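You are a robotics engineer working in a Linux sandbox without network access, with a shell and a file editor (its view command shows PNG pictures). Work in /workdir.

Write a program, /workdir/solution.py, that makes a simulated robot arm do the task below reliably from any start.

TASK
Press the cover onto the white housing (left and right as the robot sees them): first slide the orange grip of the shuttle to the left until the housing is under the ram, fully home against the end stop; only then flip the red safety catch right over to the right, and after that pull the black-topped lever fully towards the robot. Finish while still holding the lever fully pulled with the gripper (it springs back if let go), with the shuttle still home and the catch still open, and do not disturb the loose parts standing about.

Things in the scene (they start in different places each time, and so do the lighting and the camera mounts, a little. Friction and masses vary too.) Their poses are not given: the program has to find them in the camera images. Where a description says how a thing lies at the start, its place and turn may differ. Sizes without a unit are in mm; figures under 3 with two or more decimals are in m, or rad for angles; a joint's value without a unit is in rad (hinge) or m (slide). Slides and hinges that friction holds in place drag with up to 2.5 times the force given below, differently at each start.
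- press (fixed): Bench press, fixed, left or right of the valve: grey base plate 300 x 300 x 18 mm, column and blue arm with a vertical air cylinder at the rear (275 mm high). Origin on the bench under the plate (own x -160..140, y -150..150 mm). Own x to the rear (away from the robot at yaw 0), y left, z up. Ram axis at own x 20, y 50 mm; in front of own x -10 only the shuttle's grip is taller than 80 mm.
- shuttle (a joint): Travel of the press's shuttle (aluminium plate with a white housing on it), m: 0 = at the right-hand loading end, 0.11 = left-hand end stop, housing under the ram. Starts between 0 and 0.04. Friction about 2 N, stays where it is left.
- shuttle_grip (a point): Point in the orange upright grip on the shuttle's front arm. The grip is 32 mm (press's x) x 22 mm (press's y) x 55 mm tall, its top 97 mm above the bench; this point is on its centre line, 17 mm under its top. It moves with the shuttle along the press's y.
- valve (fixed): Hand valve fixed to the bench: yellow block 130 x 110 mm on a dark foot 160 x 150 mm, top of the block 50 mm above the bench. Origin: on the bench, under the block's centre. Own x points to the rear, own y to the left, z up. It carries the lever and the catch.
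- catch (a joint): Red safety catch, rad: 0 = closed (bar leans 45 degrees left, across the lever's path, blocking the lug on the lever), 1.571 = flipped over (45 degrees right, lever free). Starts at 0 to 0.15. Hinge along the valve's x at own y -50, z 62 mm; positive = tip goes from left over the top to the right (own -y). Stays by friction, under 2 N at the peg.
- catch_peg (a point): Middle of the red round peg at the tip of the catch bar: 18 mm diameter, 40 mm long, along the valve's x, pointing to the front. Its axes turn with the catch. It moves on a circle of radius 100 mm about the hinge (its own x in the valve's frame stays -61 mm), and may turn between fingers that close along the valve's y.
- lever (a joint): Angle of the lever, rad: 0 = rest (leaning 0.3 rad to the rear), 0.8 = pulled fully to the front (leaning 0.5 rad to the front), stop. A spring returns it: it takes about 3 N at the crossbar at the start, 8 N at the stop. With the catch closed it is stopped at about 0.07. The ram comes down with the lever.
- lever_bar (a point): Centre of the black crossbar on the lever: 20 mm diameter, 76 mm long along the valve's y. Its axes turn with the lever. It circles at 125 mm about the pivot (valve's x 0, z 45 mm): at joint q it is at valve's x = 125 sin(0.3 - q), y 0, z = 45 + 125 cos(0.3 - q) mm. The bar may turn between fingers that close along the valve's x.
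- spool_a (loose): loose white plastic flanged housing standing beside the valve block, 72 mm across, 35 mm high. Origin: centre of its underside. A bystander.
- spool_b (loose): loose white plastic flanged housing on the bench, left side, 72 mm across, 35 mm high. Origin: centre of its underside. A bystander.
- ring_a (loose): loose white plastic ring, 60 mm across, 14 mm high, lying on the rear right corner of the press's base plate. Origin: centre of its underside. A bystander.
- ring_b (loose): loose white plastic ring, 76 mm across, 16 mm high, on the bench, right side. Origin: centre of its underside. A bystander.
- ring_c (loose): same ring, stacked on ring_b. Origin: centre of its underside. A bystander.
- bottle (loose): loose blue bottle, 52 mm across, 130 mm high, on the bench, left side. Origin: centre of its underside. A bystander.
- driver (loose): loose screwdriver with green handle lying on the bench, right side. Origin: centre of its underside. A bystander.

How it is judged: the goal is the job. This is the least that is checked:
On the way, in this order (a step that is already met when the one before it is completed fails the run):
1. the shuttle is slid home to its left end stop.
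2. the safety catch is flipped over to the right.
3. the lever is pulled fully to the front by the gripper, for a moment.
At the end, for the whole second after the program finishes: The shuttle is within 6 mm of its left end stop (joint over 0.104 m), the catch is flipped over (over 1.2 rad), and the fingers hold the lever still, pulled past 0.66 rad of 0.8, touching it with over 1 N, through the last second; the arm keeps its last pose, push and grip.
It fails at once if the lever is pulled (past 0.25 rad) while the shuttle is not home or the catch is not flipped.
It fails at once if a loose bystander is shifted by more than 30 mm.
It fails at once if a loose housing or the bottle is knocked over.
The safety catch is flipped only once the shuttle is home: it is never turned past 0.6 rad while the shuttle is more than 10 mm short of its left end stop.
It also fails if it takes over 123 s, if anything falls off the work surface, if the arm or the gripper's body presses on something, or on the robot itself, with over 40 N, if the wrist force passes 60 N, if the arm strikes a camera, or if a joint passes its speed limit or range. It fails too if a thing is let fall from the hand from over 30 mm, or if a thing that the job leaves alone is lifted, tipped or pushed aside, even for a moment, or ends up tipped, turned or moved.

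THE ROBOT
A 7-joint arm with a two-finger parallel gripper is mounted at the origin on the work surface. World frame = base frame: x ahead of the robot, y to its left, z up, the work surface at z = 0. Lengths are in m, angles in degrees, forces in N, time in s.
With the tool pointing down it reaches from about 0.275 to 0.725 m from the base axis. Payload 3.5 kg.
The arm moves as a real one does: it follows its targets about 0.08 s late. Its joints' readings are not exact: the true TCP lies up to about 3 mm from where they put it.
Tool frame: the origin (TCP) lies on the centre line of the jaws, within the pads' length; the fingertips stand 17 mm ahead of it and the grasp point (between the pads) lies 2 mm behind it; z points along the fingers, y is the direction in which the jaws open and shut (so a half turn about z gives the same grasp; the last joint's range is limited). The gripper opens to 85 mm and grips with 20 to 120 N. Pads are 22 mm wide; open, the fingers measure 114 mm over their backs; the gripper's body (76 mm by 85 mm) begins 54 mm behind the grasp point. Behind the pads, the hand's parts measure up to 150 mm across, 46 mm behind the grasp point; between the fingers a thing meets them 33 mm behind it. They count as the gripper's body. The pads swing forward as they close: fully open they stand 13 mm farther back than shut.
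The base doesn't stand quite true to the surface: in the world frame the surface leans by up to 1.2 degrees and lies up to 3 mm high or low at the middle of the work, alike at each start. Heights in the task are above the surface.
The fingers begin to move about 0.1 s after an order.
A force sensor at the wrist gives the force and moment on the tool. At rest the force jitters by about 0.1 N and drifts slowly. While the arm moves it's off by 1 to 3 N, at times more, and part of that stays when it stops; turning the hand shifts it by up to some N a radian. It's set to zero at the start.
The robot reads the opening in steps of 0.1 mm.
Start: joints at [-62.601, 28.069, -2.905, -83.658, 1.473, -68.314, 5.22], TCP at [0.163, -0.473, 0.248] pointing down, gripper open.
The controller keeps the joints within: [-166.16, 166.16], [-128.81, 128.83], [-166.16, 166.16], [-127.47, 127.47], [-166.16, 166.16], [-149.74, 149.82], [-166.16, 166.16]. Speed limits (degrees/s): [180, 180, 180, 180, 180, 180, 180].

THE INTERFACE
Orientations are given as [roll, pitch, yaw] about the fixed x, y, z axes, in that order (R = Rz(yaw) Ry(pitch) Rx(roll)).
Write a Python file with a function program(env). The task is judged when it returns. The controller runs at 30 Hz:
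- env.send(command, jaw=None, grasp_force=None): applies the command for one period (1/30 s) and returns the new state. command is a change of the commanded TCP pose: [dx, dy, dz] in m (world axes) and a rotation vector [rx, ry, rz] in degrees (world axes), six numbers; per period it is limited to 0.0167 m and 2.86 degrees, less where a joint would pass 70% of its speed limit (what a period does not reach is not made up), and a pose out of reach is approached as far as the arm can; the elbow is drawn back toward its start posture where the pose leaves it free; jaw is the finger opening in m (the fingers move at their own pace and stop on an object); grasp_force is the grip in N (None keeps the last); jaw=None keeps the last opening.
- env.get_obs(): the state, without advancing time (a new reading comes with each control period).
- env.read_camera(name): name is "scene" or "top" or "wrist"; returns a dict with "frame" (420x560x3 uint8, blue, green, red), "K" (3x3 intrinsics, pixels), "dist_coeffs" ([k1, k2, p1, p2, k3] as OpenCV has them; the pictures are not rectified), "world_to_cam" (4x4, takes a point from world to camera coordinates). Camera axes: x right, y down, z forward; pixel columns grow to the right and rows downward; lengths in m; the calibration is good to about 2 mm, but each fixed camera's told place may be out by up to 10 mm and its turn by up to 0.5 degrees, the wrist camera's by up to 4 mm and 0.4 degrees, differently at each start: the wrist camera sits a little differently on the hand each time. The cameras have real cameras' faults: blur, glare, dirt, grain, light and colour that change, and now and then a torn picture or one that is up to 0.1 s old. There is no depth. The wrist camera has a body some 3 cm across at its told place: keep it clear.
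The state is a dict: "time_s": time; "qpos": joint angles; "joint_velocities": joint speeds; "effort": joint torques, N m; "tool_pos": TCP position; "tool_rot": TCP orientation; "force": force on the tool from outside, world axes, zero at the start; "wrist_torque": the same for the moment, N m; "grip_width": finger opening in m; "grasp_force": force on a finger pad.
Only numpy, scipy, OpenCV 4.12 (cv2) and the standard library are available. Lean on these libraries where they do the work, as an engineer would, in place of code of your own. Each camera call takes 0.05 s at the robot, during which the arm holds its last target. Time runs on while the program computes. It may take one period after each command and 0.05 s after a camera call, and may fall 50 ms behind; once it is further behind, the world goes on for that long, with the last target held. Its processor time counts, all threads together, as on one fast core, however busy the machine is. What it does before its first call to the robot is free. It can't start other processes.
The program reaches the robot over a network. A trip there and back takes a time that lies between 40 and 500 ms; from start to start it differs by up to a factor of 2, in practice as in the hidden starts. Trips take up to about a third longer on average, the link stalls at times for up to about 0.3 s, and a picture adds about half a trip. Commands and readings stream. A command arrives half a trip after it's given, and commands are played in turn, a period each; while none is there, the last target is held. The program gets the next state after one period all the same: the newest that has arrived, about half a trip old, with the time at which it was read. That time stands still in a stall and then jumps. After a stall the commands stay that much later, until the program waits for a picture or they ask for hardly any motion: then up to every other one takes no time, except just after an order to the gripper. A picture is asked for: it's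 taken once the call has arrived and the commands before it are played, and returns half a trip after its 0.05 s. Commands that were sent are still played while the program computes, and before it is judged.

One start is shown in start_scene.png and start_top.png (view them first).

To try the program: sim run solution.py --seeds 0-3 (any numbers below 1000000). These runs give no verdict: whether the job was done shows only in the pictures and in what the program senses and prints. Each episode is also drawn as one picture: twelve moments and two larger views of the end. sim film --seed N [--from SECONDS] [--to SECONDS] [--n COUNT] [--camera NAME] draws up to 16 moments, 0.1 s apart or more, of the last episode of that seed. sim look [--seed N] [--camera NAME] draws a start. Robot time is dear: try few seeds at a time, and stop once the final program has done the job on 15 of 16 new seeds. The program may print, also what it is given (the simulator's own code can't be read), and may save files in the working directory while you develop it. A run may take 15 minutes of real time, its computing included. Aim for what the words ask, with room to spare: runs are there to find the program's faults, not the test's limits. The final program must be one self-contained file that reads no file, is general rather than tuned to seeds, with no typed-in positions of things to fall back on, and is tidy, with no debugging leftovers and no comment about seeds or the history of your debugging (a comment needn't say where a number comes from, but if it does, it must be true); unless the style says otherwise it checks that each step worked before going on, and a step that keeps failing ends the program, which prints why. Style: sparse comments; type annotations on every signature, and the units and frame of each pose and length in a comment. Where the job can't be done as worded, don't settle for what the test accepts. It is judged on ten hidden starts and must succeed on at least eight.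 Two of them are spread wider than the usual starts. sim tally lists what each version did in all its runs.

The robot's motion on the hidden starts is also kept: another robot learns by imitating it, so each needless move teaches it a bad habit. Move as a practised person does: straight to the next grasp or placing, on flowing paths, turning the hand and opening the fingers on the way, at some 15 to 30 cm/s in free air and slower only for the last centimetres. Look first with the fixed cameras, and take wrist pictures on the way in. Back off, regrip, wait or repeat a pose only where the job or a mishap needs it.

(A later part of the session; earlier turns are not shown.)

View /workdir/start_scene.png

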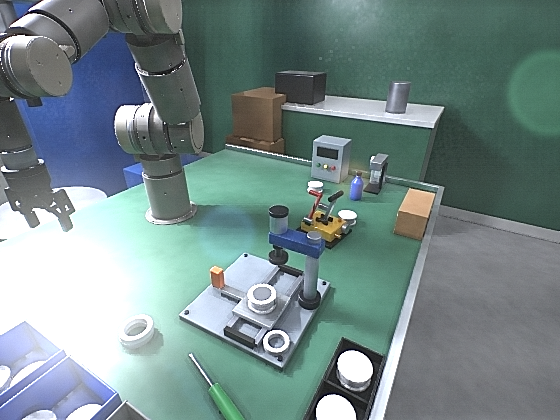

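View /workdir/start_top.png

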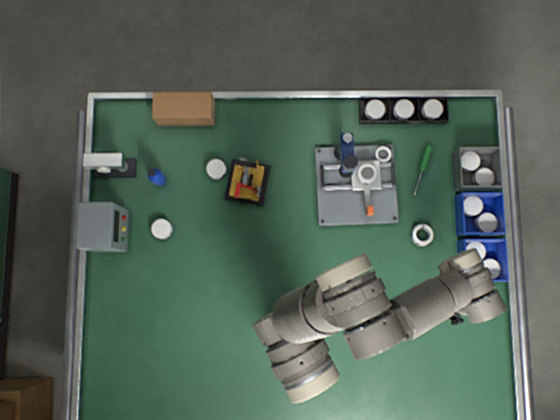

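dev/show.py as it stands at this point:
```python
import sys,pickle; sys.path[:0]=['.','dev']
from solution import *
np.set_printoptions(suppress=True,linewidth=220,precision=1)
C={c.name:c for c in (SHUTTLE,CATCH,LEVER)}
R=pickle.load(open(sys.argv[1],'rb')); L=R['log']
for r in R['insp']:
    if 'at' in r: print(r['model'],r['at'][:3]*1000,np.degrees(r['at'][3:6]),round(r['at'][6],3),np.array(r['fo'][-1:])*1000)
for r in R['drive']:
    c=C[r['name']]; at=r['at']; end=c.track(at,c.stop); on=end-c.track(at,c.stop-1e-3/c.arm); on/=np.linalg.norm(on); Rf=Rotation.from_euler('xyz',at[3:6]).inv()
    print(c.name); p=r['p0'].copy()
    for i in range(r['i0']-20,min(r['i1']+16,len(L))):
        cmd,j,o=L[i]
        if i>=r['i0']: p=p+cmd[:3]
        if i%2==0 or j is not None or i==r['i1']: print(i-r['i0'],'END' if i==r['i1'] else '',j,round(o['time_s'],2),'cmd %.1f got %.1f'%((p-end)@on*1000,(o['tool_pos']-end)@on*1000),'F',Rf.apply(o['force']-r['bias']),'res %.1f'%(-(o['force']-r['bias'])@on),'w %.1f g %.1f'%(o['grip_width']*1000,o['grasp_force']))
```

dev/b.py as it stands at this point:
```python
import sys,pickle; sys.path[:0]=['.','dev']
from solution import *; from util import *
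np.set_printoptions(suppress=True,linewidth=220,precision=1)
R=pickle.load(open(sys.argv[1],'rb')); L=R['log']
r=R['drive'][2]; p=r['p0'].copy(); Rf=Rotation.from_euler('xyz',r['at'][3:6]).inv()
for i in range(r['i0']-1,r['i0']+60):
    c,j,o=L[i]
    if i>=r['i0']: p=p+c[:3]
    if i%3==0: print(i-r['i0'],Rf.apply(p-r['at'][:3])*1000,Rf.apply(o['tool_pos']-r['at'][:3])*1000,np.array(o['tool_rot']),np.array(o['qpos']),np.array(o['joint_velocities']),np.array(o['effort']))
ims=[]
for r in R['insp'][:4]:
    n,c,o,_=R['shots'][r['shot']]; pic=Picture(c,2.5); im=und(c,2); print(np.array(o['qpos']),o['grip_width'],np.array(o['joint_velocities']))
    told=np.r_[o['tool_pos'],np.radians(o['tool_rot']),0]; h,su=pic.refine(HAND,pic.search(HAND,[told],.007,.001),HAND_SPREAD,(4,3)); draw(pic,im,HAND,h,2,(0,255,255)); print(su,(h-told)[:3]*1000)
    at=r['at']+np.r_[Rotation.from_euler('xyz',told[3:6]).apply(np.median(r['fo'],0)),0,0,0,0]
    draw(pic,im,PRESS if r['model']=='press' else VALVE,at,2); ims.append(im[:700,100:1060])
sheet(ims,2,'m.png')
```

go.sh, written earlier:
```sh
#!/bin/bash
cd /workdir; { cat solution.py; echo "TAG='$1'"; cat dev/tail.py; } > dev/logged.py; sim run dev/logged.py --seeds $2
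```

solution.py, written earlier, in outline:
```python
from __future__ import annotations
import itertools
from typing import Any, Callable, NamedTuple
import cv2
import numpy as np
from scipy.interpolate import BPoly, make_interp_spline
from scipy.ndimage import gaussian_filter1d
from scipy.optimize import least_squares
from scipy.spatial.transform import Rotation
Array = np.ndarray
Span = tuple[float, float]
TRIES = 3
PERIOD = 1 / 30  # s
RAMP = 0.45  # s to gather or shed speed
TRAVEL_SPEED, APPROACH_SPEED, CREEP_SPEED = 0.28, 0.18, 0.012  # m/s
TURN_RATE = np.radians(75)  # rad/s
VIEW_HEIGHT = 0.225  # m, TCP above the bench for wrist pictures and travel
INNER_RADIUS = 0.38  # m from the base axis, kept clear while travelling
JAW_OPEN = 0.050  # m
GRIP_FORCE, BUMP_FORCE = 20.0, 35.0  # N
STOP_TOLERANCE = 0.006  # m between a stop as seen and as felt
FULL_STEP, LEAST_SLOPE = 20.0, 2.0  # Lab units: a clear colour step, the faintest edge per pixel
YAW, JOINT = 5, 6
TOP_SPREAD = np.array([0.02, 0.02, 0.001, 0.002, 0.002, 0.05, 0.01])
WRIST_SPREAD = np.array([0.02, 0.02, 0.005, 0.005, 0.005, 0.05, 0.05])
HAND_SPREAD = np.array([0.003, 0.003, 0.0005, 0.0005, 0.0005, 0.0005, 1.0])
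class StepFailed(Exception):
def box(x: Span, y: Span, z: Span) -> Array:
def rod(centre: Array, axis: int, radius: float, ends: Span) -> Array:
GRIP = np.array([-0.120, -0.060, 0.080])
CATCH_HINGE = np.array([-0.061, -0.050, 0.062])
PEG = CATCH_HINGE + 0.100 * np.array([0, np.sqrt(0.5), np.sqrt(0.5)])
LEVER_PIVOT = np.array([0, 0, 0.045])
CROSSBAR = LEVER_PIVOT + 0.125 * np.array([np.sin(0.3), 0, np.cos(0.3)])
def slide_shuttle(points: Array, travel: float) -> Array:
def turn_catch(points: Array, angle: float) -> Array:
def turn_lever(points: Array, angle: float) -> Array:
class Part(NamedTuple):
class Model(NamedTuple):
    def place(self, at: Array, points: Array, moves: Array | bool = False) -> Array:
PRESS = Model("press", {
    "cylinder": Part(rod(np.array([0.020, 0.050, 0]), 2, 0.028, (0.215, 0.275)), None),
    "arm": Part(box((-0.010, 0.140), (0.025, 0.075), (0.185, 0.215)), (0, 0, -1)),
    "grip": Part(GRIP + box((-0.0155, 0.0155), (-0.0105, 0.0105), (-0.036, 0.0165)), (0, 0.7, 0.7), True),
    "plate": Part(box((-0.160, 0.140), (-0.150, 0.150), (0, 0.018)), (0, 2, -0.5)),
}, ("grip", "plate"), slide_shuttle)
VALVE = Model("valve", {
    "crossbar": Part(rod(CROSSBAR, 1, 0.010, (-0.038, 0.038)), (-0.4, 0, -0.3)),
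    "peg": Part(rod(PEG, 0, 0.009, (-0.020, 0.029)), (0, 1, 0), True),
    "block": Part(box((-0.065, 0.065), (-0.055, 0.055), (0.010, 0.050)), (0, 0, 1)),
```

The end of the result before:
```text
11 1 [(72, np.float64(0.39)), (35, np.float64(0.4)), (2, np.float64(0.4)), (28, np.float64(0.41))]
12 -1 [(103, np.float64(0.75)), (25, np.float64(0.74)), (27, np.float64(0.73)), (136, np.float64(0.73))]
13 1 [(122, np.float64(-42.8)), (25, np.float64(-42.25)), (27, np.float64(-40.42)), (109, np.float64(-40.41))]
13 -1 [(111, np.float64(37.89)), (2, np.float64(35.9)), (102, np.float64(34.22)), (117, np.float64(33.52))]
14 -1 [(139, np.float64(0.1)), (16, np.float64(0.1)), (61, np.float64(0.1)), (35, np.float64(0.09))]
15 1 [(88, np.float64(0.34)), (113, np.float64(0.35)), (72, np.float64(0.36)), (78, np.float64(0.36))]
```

```bash
cd /workdir; dev/go.sh b 2,103,0 2>&1 || true; python3 dev/sum.py data/run_b_*.pkl
```

```text
seed 2: ran (22.5 s, 1.06 s of it while the program computed)
  peaks (forces smoothed over 0.04 s; joint_speed as a share of its limit): {'wrist_N': 28.47, 'joint_speed': 0.39}
  printed:
    shuttle: at its stop
    catch: at its stop
    lever: at its stop
    run_b_87274.pkl
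seed 103: ran (21.97 s, 1.34 s of it while the program computed)
  peaks (forces smoothed over 0.04 s; joint_speed as a share of its limit): {'wrist_N': 28.19, 'joint_speed': 0.45}
  printed:
    shuttle: at its stop
    catch: at its stop
    lever: at its stop
    run_b_97044.pkl
seed 0: ran (22.07 s, 1.32 s of it while the program computed)
  peaks (forces smoothed over 0.04 s; joint_speed as a share of its limit): {'wrist_N': 42.75, 'joint_speed': 0.46}
  printed:
    shuttle: at its stop
    catch: at its stop
    lever, try 1: the hand met 44 N on its way
    lever: at its stop
    run_b_40442.pkl
seed 0 drawn, picture: /workdir/pics/film_8_0.png
seed 2 drawn, picture: /workdir/pics/film_8_2.png
seed 103 drawn, picture: /workdir/pics/film_8_103.png
3 run
data/run_b_40442.pkl T 19.8 trip 0.37 shots 4 q4 -117.0 -75.0 q7 -14.0 89.0 q3 -21.0 12.0
    press [ 545.6  296.4    5.2] [ 0.2  0.1 -4. ] 0.000 n 1 [[-1.7  2.3 -0.1]] rough err [ 6.5  2. ] -0.6
    valve [542.8 -96.8  -0.6] [  0.7   0.2 -13.4] 0.141 n 2 [[-1.3  2.2 -0.2]] rough err [ 4.5  0.9] -0.5
    valve [543.2 -99.1  -1.3] [  0.3   0.2 -13.1] 1.589 n 3 [[-1.3  1.8 -0.4]] rough err [-0.4  2.3] -0.3
    shuttle  drag 3.1 maxF(stroke) 15 | detect got -3.4 | final cmd 0.5 got -3.3 res 21 peak 35  k 5.5 | dwell 0.30  w 21.8
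    catch    drag 5.2 maxF(stroke) 23 | detect got 2.0 | final cmd 4.6 got 3.2 res 37 peak 44  k 26.2 | dwell 0.50  w 17.1
    lever    drag 10.6 maxF(stroke) 16 | detect got 1.2 | final cmd 13.0 got 1.6 res 22 peak 27  k 1.9 | dwell 1.23  w 19.3
data/run_b_87274.pkl T 20.1 trip 0.82 shots 4 q4 -119.0 -74.0 q7 -37.0 135.0 q3 -25.0 9.0
    press [526.5 -79.   -3.2] [ 0.  -0.3 15.7] 0.037 n 1 [[-2.7  0.9  0.1]] rough err [ 9.9  4. ] -0.1
    valve [ 460.9  331.     2.2] [ 0.4  0.3 -0.5] 0.048 n 2 [[-1.2  1.8  0.3]] rough err [ 13.7   7.6] 0.8
    valve [ 460.   332.5    1.7] [ 0.3  0.5 -0.1] 1.604 n 2 [[-1.2  1.8  0.3]] rough err [ 0.9 -1.4] -0.5
    shuttle  drag 3.1 maxF(stroke) 22 | detect got -0.5 | final cmd 2.1 got -0.4 res 16 peak 25  k 6.4 | dwell 0.90  w 21.9
    catch    drag 5.7 maxF(stroke) 21 | detect got 1.2 | final cmd 4.2 got 1.7 res 25 peak 29  k 9.8 | dwell 0.93  w 17.3
    lever    drag 10.8 maxF(stroke) 14 | detect got -0.2 | final cmd 8.2 got -0.0 res 19 peak 19  k 2.3 | dwell 0.87  w 19.3
data/run_b_97044.pkl T 19.6 trip 0.70 shots 4 q4 -97.0 -56.0 q7 -27.0 116.0 q3 -13.0 13.0
    press [ 645.5 -197.8   -5.3] [ 0.2  0.2  3.3] 0.004 n 1 [[-0.5  2.2  0.4]] rough err [  4.1  25.6] -0.2
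    valve [ 651.3  209.1    1.3] [ 0.5  0.1 -0.6] 0.117 n 2 [[-0.4  3.4  0.4]] rough err [  3.6  25.3] 1.1
    valve [ 651.5  209.9    0.5] [ 0.4  0.2 -0.4] 1.607 n 2 [[-0.4  3.4  0.4]] rough err [-0.2 -0.8] -0.2
    shuttle  drag 4.9 maxF(stroke) 19 | detect got -0.9 | final cmd 1.7 got -0.9 res 15 peak 20  k 5.9 | dwell 0.67  w 21.8
    catch    drag 6.0 maxF(stroke) 18 | detect got 1.7 | final cmd 5.0 got 2.3 res 23 peak 29  k 8.7 | dwell 0.73  w 17.1
    lever    drag 10.7 maxF(stroke) 17 | detect got 0.0 | final cmd 12.2 got 0.4 res 23 peak 23  k 1.9 | dwell 1.23  w 19.3
```

View /workdir/pics/film_8_0.png

```bash
cd /workdir; python3 dev/show.py data/run_b_40442.pkl | cut -c1-110 | sed -n 1,105p; python3 dev/b.py data/run_b_87274.pkl | tail -6
```

View /workdir/m.png

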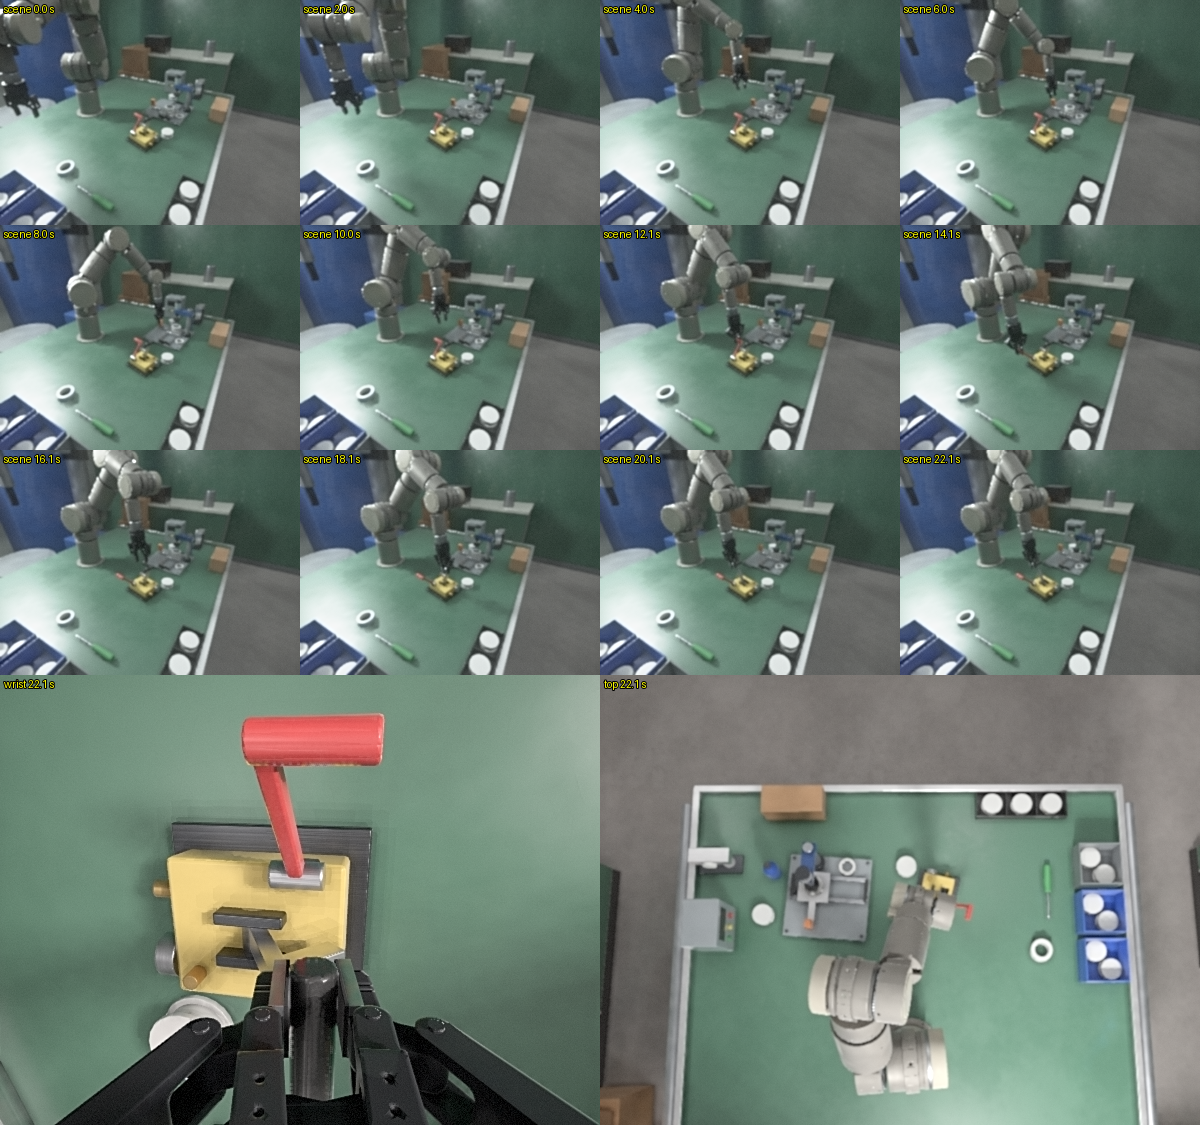

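```text
press [545.6 296.4   5.2] [ 0.2  0.1 -4. ] 0.0 [[-1.7  2.3 -0.1]]
valve [542.8 -96.8  -0.6] [  0.7   0.2 -13.4] 0.141 [[-1.3  2.2 -0.2]]
valve [543.2 -99.1  -1.3] [  0.3   0.2 -13.1] 1.589 [[-1.3  1.8 -0.4]]
shuttle
-20  None 5.92 cmd -108.8 got -106.0 F [ 0.6 -0.8  1.3] res 0.8 w 50.0 g 0.0
-18  None 5.97 cmd -108.8 got -106.1 F [ 0.6 -0.7  1.3] res 0.7 w 50.0 g 0.0
-16  None 6.05 cmd -108.8 got -106.1 F [-0.1  0.3  0.5] res -0.3 w 50.0 g 0.0
-15  0.0 6.08 cmd -108.8 got -106.1 F [-0.2  1.3 -0.3] res -1.3 w 50.0 g 0.0
-14  None 6.11 cmd -108.8 got -106.1 F [0.1 0.6 0.6] res -0.6 w 50.0 g 0.0
-12  None 6.18 cmd -108.8 got -106.3 F [-0.4 -0.1  1. ] res 0.1 w 50.0 g 0.0
-10  None 6.25 cmd -108.8 got -107.1 F [-1.  -0.3 -0.1] res 0.3 w 50.0 g 0.0
-8  None 6.32 cmd -108.8 got -108.3 F [-1.2 -0.7  0.1] res 0.7 w 50.0 g 0.0
-6  None 6.38 cmd -108.8 got -108.7 F [-0.  -0.3 -0.6] res 0.3 w 43.0 g 0.0
-4  None 6.44 cmd -108.8 got -108.2 F [-0.4  0.1 -0.5] res -0.1 w 34.3 g 0.0
-2  None 6.52 cmd -108.8 got -108.3 F [-1.9 -5.  -0.1] res 5.0 w 23.0 g 1.9
0  None 6.58 cmd -108.7 got -108.1 F [-0.2 -3.5 -5. ] res 3.5 w 21.8 g 23.0
2  None 6.65 cmd -108.3 got -108.1 F [-0.9 -3.5 -5.6] res 3.5 w 21.8 g 22.7
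4  None 6.72 cmd -106.7 got -107.8 F [-2.6 -3.3 -3.6] res 3.3 w 21.8 g 22.8
6  None 6.78 cmd -103.0 got -107.6 F [-4.1 -3.2 -2.8] res 3.2 w 21.8 g 22.8
8  None 6.85 cmd -97.2 got -107.6 F [-4.3 -3.3 -2. ] res 3.3 w 21.8 g 23.1
10  None 6.92 cmd -89.7 got -107.1 F [-4.9 -3.6 -1.3] res 3.6 w 21.8 g 23.3
12  None 6.98 cmd -81.5 got -105.4 F [-4.  -4.2 -1.7] res 4.2 w 21.8 g 23.6
14  None 7.05 cmd -73.0 got -101.5 F [-3.9 -5.3 -0.9] res 5.3 w 21.8 g 24.1
16  None 7.12 cmd -64.6 got -95.2 F [-4.6 -3.7  0.5] res 3.7 w 21.8 g 24.3
18  None 7.17 cmd -56.2 got -88.2 F [-5.  -3.7  1.9] res 3.7 w 21.8 g 24.2
20  None 7.24 cmd -47.8 got -79.5 F [-4.3 -3.4  1.9] res 3.4 w 21.8 g 24.1
22  None 7.32 cmd -39.4 got -69.6 F [-4.1 -3.3  5.1] res 3.3 w 21.8 g 24.1
24  None 7.38 cmd -31.0 got -61.1 F [-4.8 -3.7  6.5] res 3.7 w 21.8 g 24.1
26  None 7.44 cmd -22.6 got -53.8 F [-5.7 -2.7  6.3] res 2.7 w 21.8 g 24.2
28  None 7.52 cmd -14.7 got -44.6 F [-5.8 -3.8  7.9] res 3.8 w 21.8 g 24.5
30  None 7.58 cmd -7.9 got -37.7 F [-6.6 -3.5  7.5] res 3.5 w 21.8 g 25.0
32  None 7.65 cmd -3.2 got -28.7 F [-9.1 -4.9  9.9] res 4.9 w 21.8 g 25.7
34  None 7.72 cmd -0.6 got -20.1 F [-7.8 -3.3 10.6] res 3.3 w 21.8 g 25.6
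36  None 7.78 cmd 0.4 got -12.0 F [-7.1 -2.4 11.8] res 2.4 w 21.8 g 25.2
38  None 7.85 cmd 0.5 got -5.2 F [-6.9 -2.9 13.8] res 2.9 w 21.8 g 25.1
40 END 0.05 7.92 cmd 0.5 got -3.4 F [ -9.7 -14.4  21.7] res 14.4 w 21.8 g 31.4
42  None 7.98 cmd 0.5 got -3.3 F [ -8.5 -20.9  25.8] res 20.9 w 21.8 g 36.8
44  None 8.05 cmd 0.5 got -3.3 F [-10.6 -20.1  26.4] res 20.1 w 21.9 g 37.7
46  None 8.12 cmd 0.5 got -3.3 F [-10.3 -19.4  25. ] res 19.4 w 21.8 g 37.2
48  None 8.18 cmd 0.5 got -2.5 F [-1.9 -5.3  4.6] res 5.3 w 24.3 g 2.8
50  None 8.25 cmd 0.5 got 1.4 F [-0.9 -0.3 -0.3] res 0.3 w 33.9 g 0.0
52  None 8.31 cmd 0.4 got 3.1 F [-0.4  0.9  0.7] res -0.9 w 42.6 g 0.0
54  None 8.38 cmd -0.2 got 2.5 F [-0.5 -0.3  0.3] res 0.3 w 49.9 g 0.0
catch
-19  None 11.44 cmd -99.3 got -135.4 F [ 0.4 -1.7 -2.2] res -2.7 w 50.0 g 0.0
-17  None 11.51 cmd -99.3 got -126.0 F [ 0.5 -0.3 -2.1] res -1.7 w 50.0 g 0.0
-16  0.0 11.54 cmd -99.3 got -121.6 F [ 0.8 -1.4 -2. ] res -2.4 w 50.0 g 0.0
-15  None 11.57 cmd -99.3 got -117.5 F [ 0.5  0.  -0.1] res -0.1 w 50.0 g 0.0
-13  None 11.64 cmd -99.3 got -109.9 F [ 0.8 -0.8  1.5] res 0.5 w 50.0 g 0.0
-11  None 11.7 cmd -99.3 got -104.3 F [ 0.2 -0.8 -0.3] res -0.8 w 50.0 g 0.0
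-9  None 11.78 cmd -99.3 got -99.5 F [ 0.3 -0.5 -0.9] res -0.9 w 50.0 g 0.0
-7  None 11.83 cmd -99.3 got -97.9 F [ 0.1 -0.2 -1.4] res -1.2 w 44.1 g 0.0
-5  None 11.91 cmd -99.3 got -98.0 F [ 0.9  0.3 -0.3] res -0.0 w 33.0 g 0.0
-3  None 11.97 cmd -99.3 got -98.1 F [ 0.9  0.  -0.5] res -0.3 w 23.0 g 0.0
-1  None 12.04 cmd -99.3 got -98.7 F [-0.1 -0.9 -3.6] res -3.2 w 17.1 g 23.8
1  None 12.11 cmd -99.3 got -98.5 F [-2.6  5.5  5.6] res 7.9 w 17.1 g 24.9
3  None 12.18 cmd -99.1 got -98.5 F [-2.3  5.1  5. ] res 7.1 w 17.1 g 24.8
5  None 12.24 cmd -98.7 got -98.6 F [-1.   2.9  1.6] res 3.2 w 17.1 g 24.4
7  None 12.31 cmd -97.6 got -98.6 F [-0.9  3.3  1.2] res 3.2 w 17.1 g 24.4
9  None 12.38 cmd -95.8 got -98.6 F [-1.   4.6  0.9] res 3.9 w 17.1 g 24.4
11  None 12.43 cmd -93.1 got -98.5 F [ 0.5  3.1 -2.9] res 0.1 w 17.1 g 24.0
13  None 12.51 cmd -89.6 got -98.2 F [ 3.3  7.6 -2.1] res 4.0 w 17.1 g 24.0
15  None 12.57 cmd -85.5 got -97.5 F [ 1.4 11.1  3. ] res 10.0 w 17.1 g 24.2
17  None 12.64 cmd -80.8 got -96.1 F [-3.2 14.2 11.8] res 18.4 w 17.1 g 24.8
19  None 12.71 cmd -75.5 got -93.6 F [-2.6  9.5  8.9] res 13.0 w 17.1 g 24.2
21  None 12.78 cmd -69.6 got -88.8 F [-0.6  8.4  6. ] res 10.2 w 17.1 g 24.6
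23  None 12.83 cmd -63.3 got -85.0 F [-1.8  7.6  7.7] res 10.8 w 17.1 g 24.7
25  None 12.9 cmd -56.6 got -79.9 F [-0.5  6.9  7.4] res 10.1 w 17.1 g 25.0
27  None 12.97 cmd -49.4 got -73.6 F [1.4 5.8 8.2] res 9.9 w 17.1 g 25.0
29  None 13.03 cmd -41.9 got -68.2 F [1.  5.2 6.9] res 8.6 w 17.1 g 25.0
31  None 13.11 cmd -34.1 got -61.3 F [0.7 5.7 3.5] res 6.6 w 17.1 g 24.5
33  None 13.18 cmd -26.1 got -54.9 F [1.4 5.  7.4] res 8.7 w 17.1 g 24.2
35  None 13.24 cmd -18.0 got -47.7 F [0.9 4.4 3.2] res 5.4 w 17.1 g 23.8
37  None 13.31 cmd -10.6 got -40.0 F [1.1 3.7 3.4] res 5.0 w 17.1 g 23.9
39  None 13.38 cmd -4.8 got -32.1 F [-0.3  4.9  4. ] res 6.3 w 17.1 g 24.1
41  None 13.43 cmd -1.1 got -25.1 F [-1.9  4.   4.1] res 5.7 w 17.1 g 23.9
43  None 13.51 cmd 0.5 got -16.0 F [-3.6  4.7  2.6] res 5.1 w 17.1 g 23.9
45  None 13.57 cmd 1.0 got -8.3 F [-2.6  2.2  3.3] res 3.9 w 17.1 g 24.5
47  None 13.64 cmd 1.0 got -2.4 F [-3.   0.8  3.9] res 3.3 w 17.1 g 24.8
49  None 13.71 cmd 1.4 got 1.0 F [-2.5  0.2  4.9] res 3.5 w 17.1 g 25.1
51  None 13.78 cmd 2.2 got 1.9 F [-5.1  3.1 13. ] res 11.4 w 17.1 g 25.9
53  None 13.84 cmd 3.0 got 1.9 F [-5.3  2.4 13.4] res 11.2 w 17.1 g 25.9
55  None 13.91 cmd 3.8 got 1.9 F [-5.4  1.7 13. ] res 10.3 w 17.1 g 25.8
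57  None 13.97 cmd 4.6 got 2.0 F [-7.7  2.8 16.6] res 13.7 w 17.1 g 26.2
58 END 0.05 14.0 cmd 4.6 got 2.1 F [-8.2  4.2 19.1] res 16.4 w 17.1 g 26.5
59  None 14.04 cmd 4.6 got 2.3 F [-9.2  6.1 22.6] res 20.2 w 17.1 g 26.9
61  None 14.11 cmd 4.6 got 2.6 F [-11.5   9.1  30.3] res 27.7 w 17.1 g 27.7
63  None 14.18 cmd 4.6 got 3.0 F [-13.6  12.2  36.5] res 34.3 w 17.1 g 28.4
65  0.05 14.24 cmd 4.6 got 3.2 F [-14.4  12.7  39.8] res 37.0 w 17.1 g 28.8
67  None 14.3 cmd 4.6 got 4.2 F [-0.4  0.6 -0.1] res 0.3 w 23.1 g 0.0
69  None 14.38 cmd 4.6 got 5.5 F [ 0.1 -0.8  0.2] res -0.4 w 34.3 g 0.0
71  None 14.44 cmd 4.5 got 5.3 F [ 0.3  0.8 -1.3] res -0.3 w 44.1 g 0.0
73  None 14.51 cmd 3.9 got 5.6 F [ 0.5 -0.3  0.5] res 0.2 w 49.9 g 0.0
lever
-19  None 17.27 cmd -89.1 got -107.6 F [ 0.2 -0.9  2. ] res 1.1 w 50.0 g 0.0
-17  None 17.33 cmd -89.1 got -105.4 F [ 0.6 -0.5  0.7] res 0.8 w 50.0 g 0.0
-15  0.0 17.4 cmd -89.1 got -101.0 F [-0.7 -0.4 -0.3] res -0.7 w 50.0 g 0.0
-13  None 17.47 cmd -89.1 got -96.7 F [ 1.1 -0.2 -1. ] res 0.5 w 50.0 g 0.0
-11  None 17.53 cmd -89.1 got -92.8 F [ 0.6  0.8 -2.7] res -0.8 w 50.0 g 0.0
-9  None 17.59 cmd -89.1 got -90.3 F [-0.3  0.2 -1.3] res -0.9 w 50.0 g 0.0
-7  None 17.67 cmd -89.1 got -88.7 F [-0.5 -0.2 -0.9] res -0.8 w 47.6 g 0.0
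-5  None 17.73 cmd -89.1 got -88.8 F [-0.3  0.  -0. ] res -0.3 w 38.0 g 0.0
-3  None 17.8 cmd -89.1 got -88.8 F [ 0.4 -0.2  0.7] res 0.6 w 28.0 g 0.0
-1  None 17.86 cmd -89.1 got -88.6 F [0.4 0.6 4. ] res 2.3 w 19.3 g 15.5
1  None 17.93 cmd -89.0 got -88.6 F [ 1.2 -1.1 -4.1] res -0.9 w 19.3 g 24.1
[ -22.2   12.4    7.6 -109.6    3.9  -50.1  -32.8] 0.049980000000000004 [-0.3 -0.2 -0.2  0.1 -0.  -0.  -0. ]
{'body': np.float64(0.0), 'link a': np.float64(0.0), 'link b': np.float64(0.0), 'pad a': np.float64(0.6923076923076923), 'pad b': np.float64(0.8333333333333334)} [-2.4 -1.7 -0.5]
[ 60.1  31.  -10.6 -88.1  -2.8 -55.1  52.4] 0.049980000000000004 [-0.2 -0.1  0.1 -0.1 -0.1  0.  -0.1]
{'body': np.float64(0.0), 'link a': np.float64(0.0), 'link b': np.float64(0.0), 'pad a': np.float64(1.0), 'pad b': np.float64(1.0)} [-1.1 -1.8 -0.5]
[ 53.5  41.2 -22.7 -73.7  10.6 -59.7 122.9] 0.049980000000000004 [-0.1  0.1 -0.  -0.  -0.4  0.2  0.1]
{'body': np.float64(0.0), 'link a': np.float64(0.0), 'link b': np.float64(0.0), 'pad a': np.float64(1.0), 'pad b': np.float64(0.2727272727272727)} [-1.5  0.2 -0.1]
```

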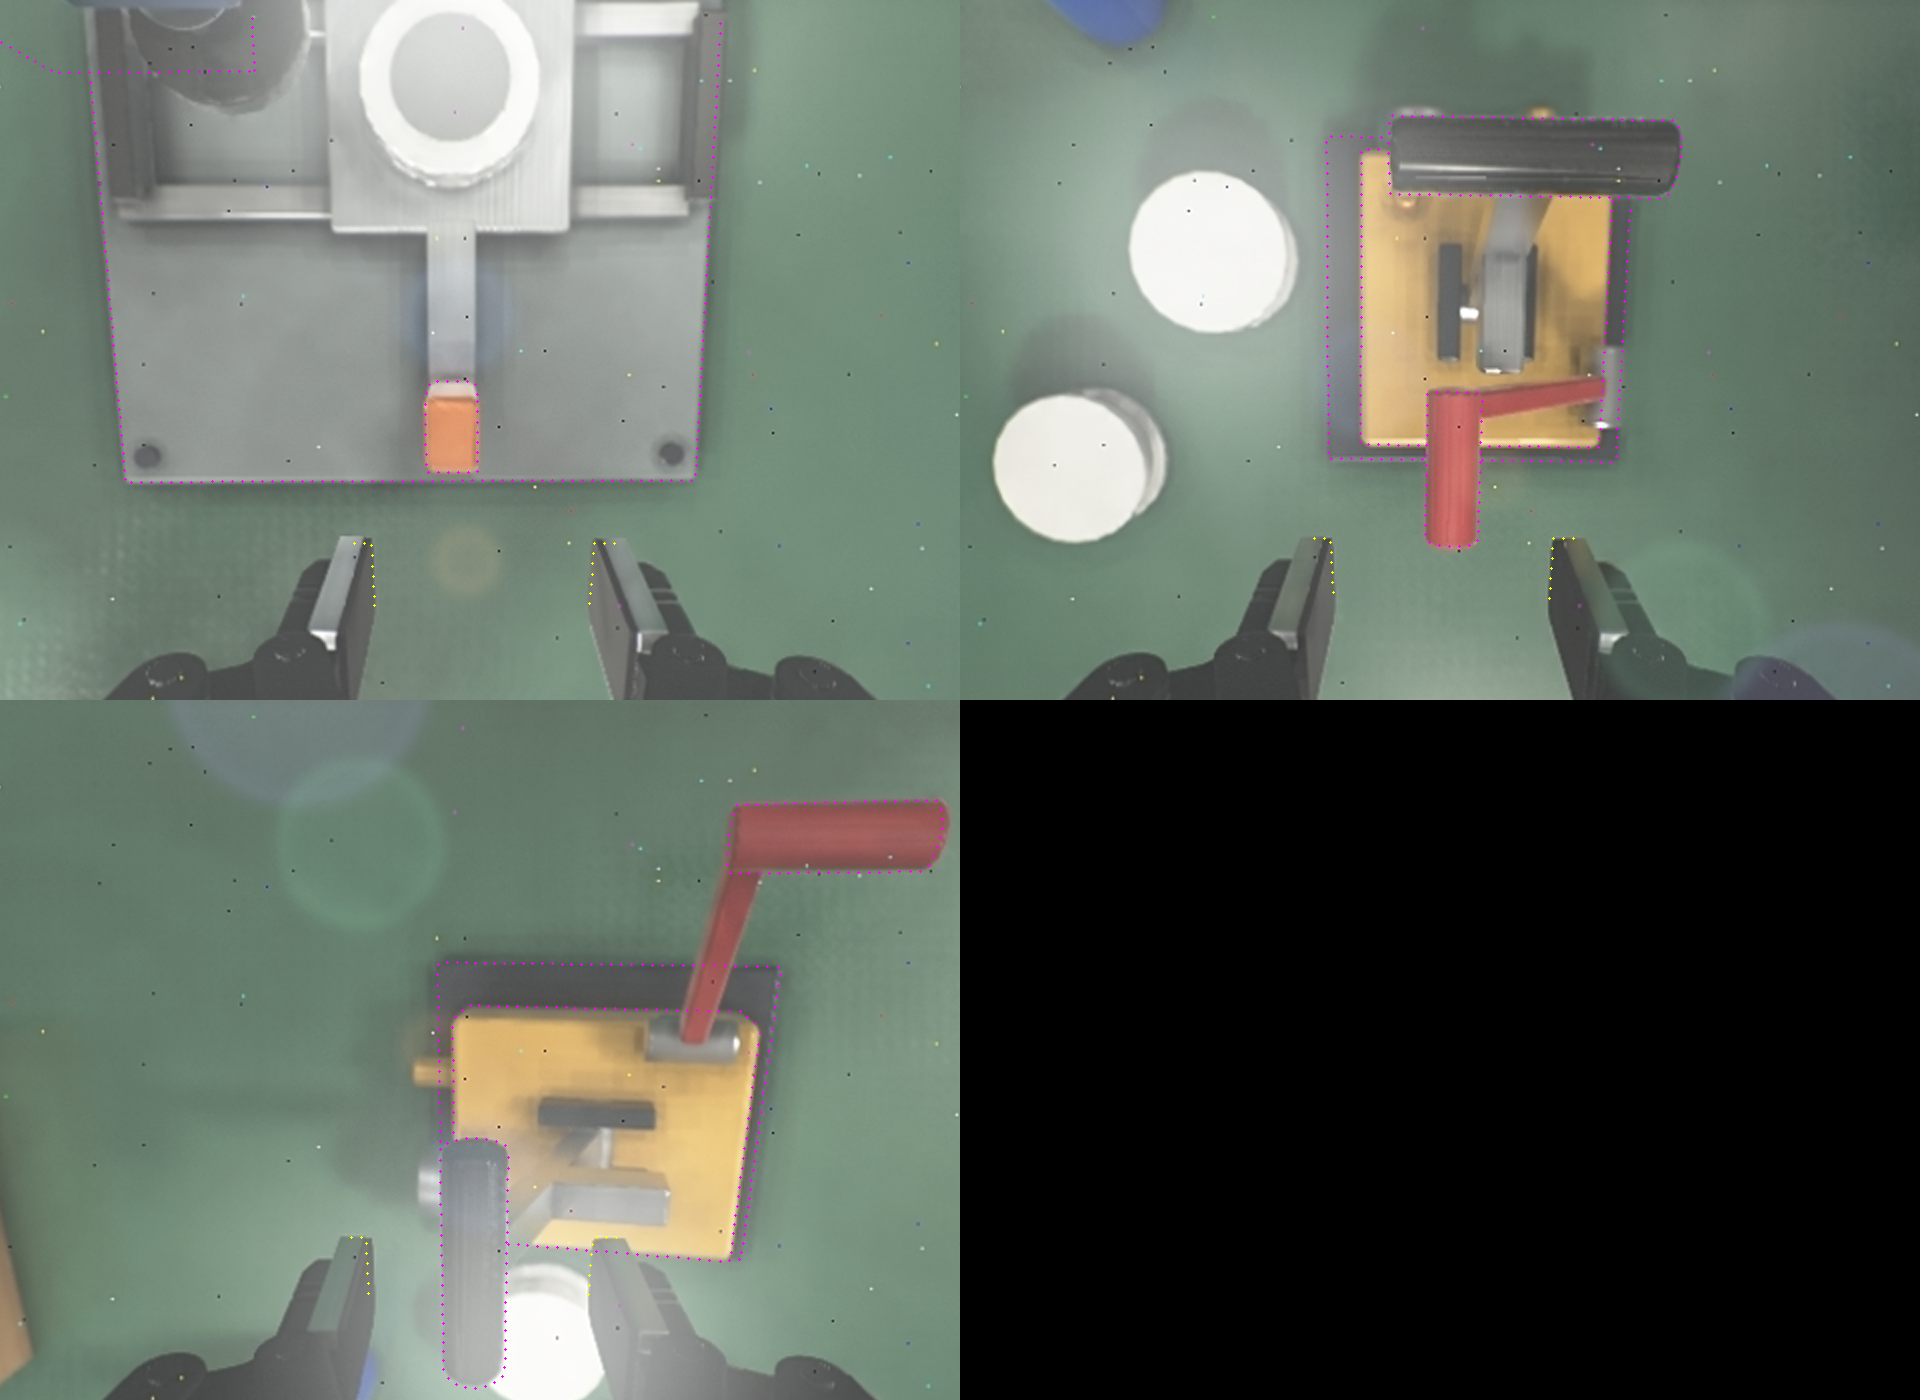

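```bash
cd /workdir; cat > dev/load.py <<'E'
import pickle,glob,sys; sys.path[:0]=['.','dev']
import solution as S, numpy as np
def views():
    out=[]
    for f in sorted(glob.glob('data/run_*.pkl')):
        R=pickle.load(open(f,'rb'))
        for r in R['insp']:
            n,c,o,_=R['shots'][r['shot']]; out.append((f[9:-4],r['model'],c,o,r['rough'],r['jr']))
    return out
class E:
    def __init__(s,c,o): s.c,s.o=c,o
    def read_camera(s,n): return s.c
    def get_obs(s): return s.o
E
cat > dev/tilt.py <<'E'
from load import *; from solution import *
np.set_printoptions(suppress=True,linewidth=200,precision=2,sign=' ')
S.WRIST_SPREAD[2:5]=[.02,.04,.04]
V=views()
for k in (1,2,3):
    d=pickle.load(open(f'data/sur_{k}.pkl','rb')); P,Va=find_fixtures(E(d['top'],None))
    for i in (3,4,5): V.append((f'sur{k}','valve',d['f'][i][2],d['f'][i][3],Va,(0,.2)))
rows=[]
for f,m,c,o,rough,jr in V:
    M=PRESS if m=='press' else VALVE; rough=rough.copy(); rough[2:5]=0
    at=WristCamera(E(c,o)).inspect(M,rough,jr); n=Rotation.from_euler('xyz',at[3:6]).apply([0,0,1])
    print(f,m,at[:3]*1000,'roll,pitch',np.degrees([-n[1],n[0]]),'%.3f'%at[6]); rows.append([m=='press',*at[:3],-n[1],n[0]])
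rows=np.array(rows)
for p in (0,1):
    r=rows[rows[:,0]==p]; print(p,np.degrees(r[:,4:].mean(0)),np.degrees(r[:,4:].std(0))); c=np.linalg.lstsq(np.c_[r[:,2],-(r[:,1]-.57),np.ones(len(r))],r[:,3],rcond=None)[0]; print(np.degrees(c[:2]),c[2]*1000)
E
python3 dev/tilt.py
```

```text
a_28499 press [ 583.44 -242.48   -5.48] roll,pitch [-0.34 -0.05] 0.024
a_28499 valve [575.19 162.31  -0.23] roll,pitch [ 1.38  1.02] 0.136
a_28499 valve [575.7  162.26  -1.64] roll,pitch [ 0.29  0.78] 1.629
a_28499 valve [ 576.21  161.92    0.94] roll,pitch [ 0.3   0.35] 1.619
a_28499 valve [576.09 162.63  -0.59] roll,pitch [ 0.39  0.55] 1.628
b_40442 press [ 545.25  293.41    4.74] roll,pitch [ 2.74 -0.85] 0.006
b_40442 valve [542.15 -96.66  -1.06] roll,pitch [ 0.91  0.29] 0.138
b_40442 valve [542.74 -98.78  -1.85] roll,pitch [ 0.25  0.07] 1.592
b_87274 press [527.67 -82.27  -2.12] roll,pitch [ 3.29 -0.33] 0.045
b_87274 valve [ 459.92  331.58    1.92] roll,pitch [ 0.55  0.45] 0.045
b_87274 valve [ 458.45  334.54    0.21] roll,pitch [ 0.17  0.72] 1.612
Traceback (most recent call last):
  File "/workdir/dev/tilt.py", line 11, in <module>
    at=WristCamera(E(c,o)).inspect(M,rough,jr); n=Rotation.from_euler('xyz',at[3:6]).apply([0,0,1])
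  File "/workdir/solution.py", line 327, in inspect
    raise StepFailed(f"the wrist camera does not show the {model.name}'s {name} where it should be")
solution.StepFailed: the wrist camera does not show the press's grip where it should be
```

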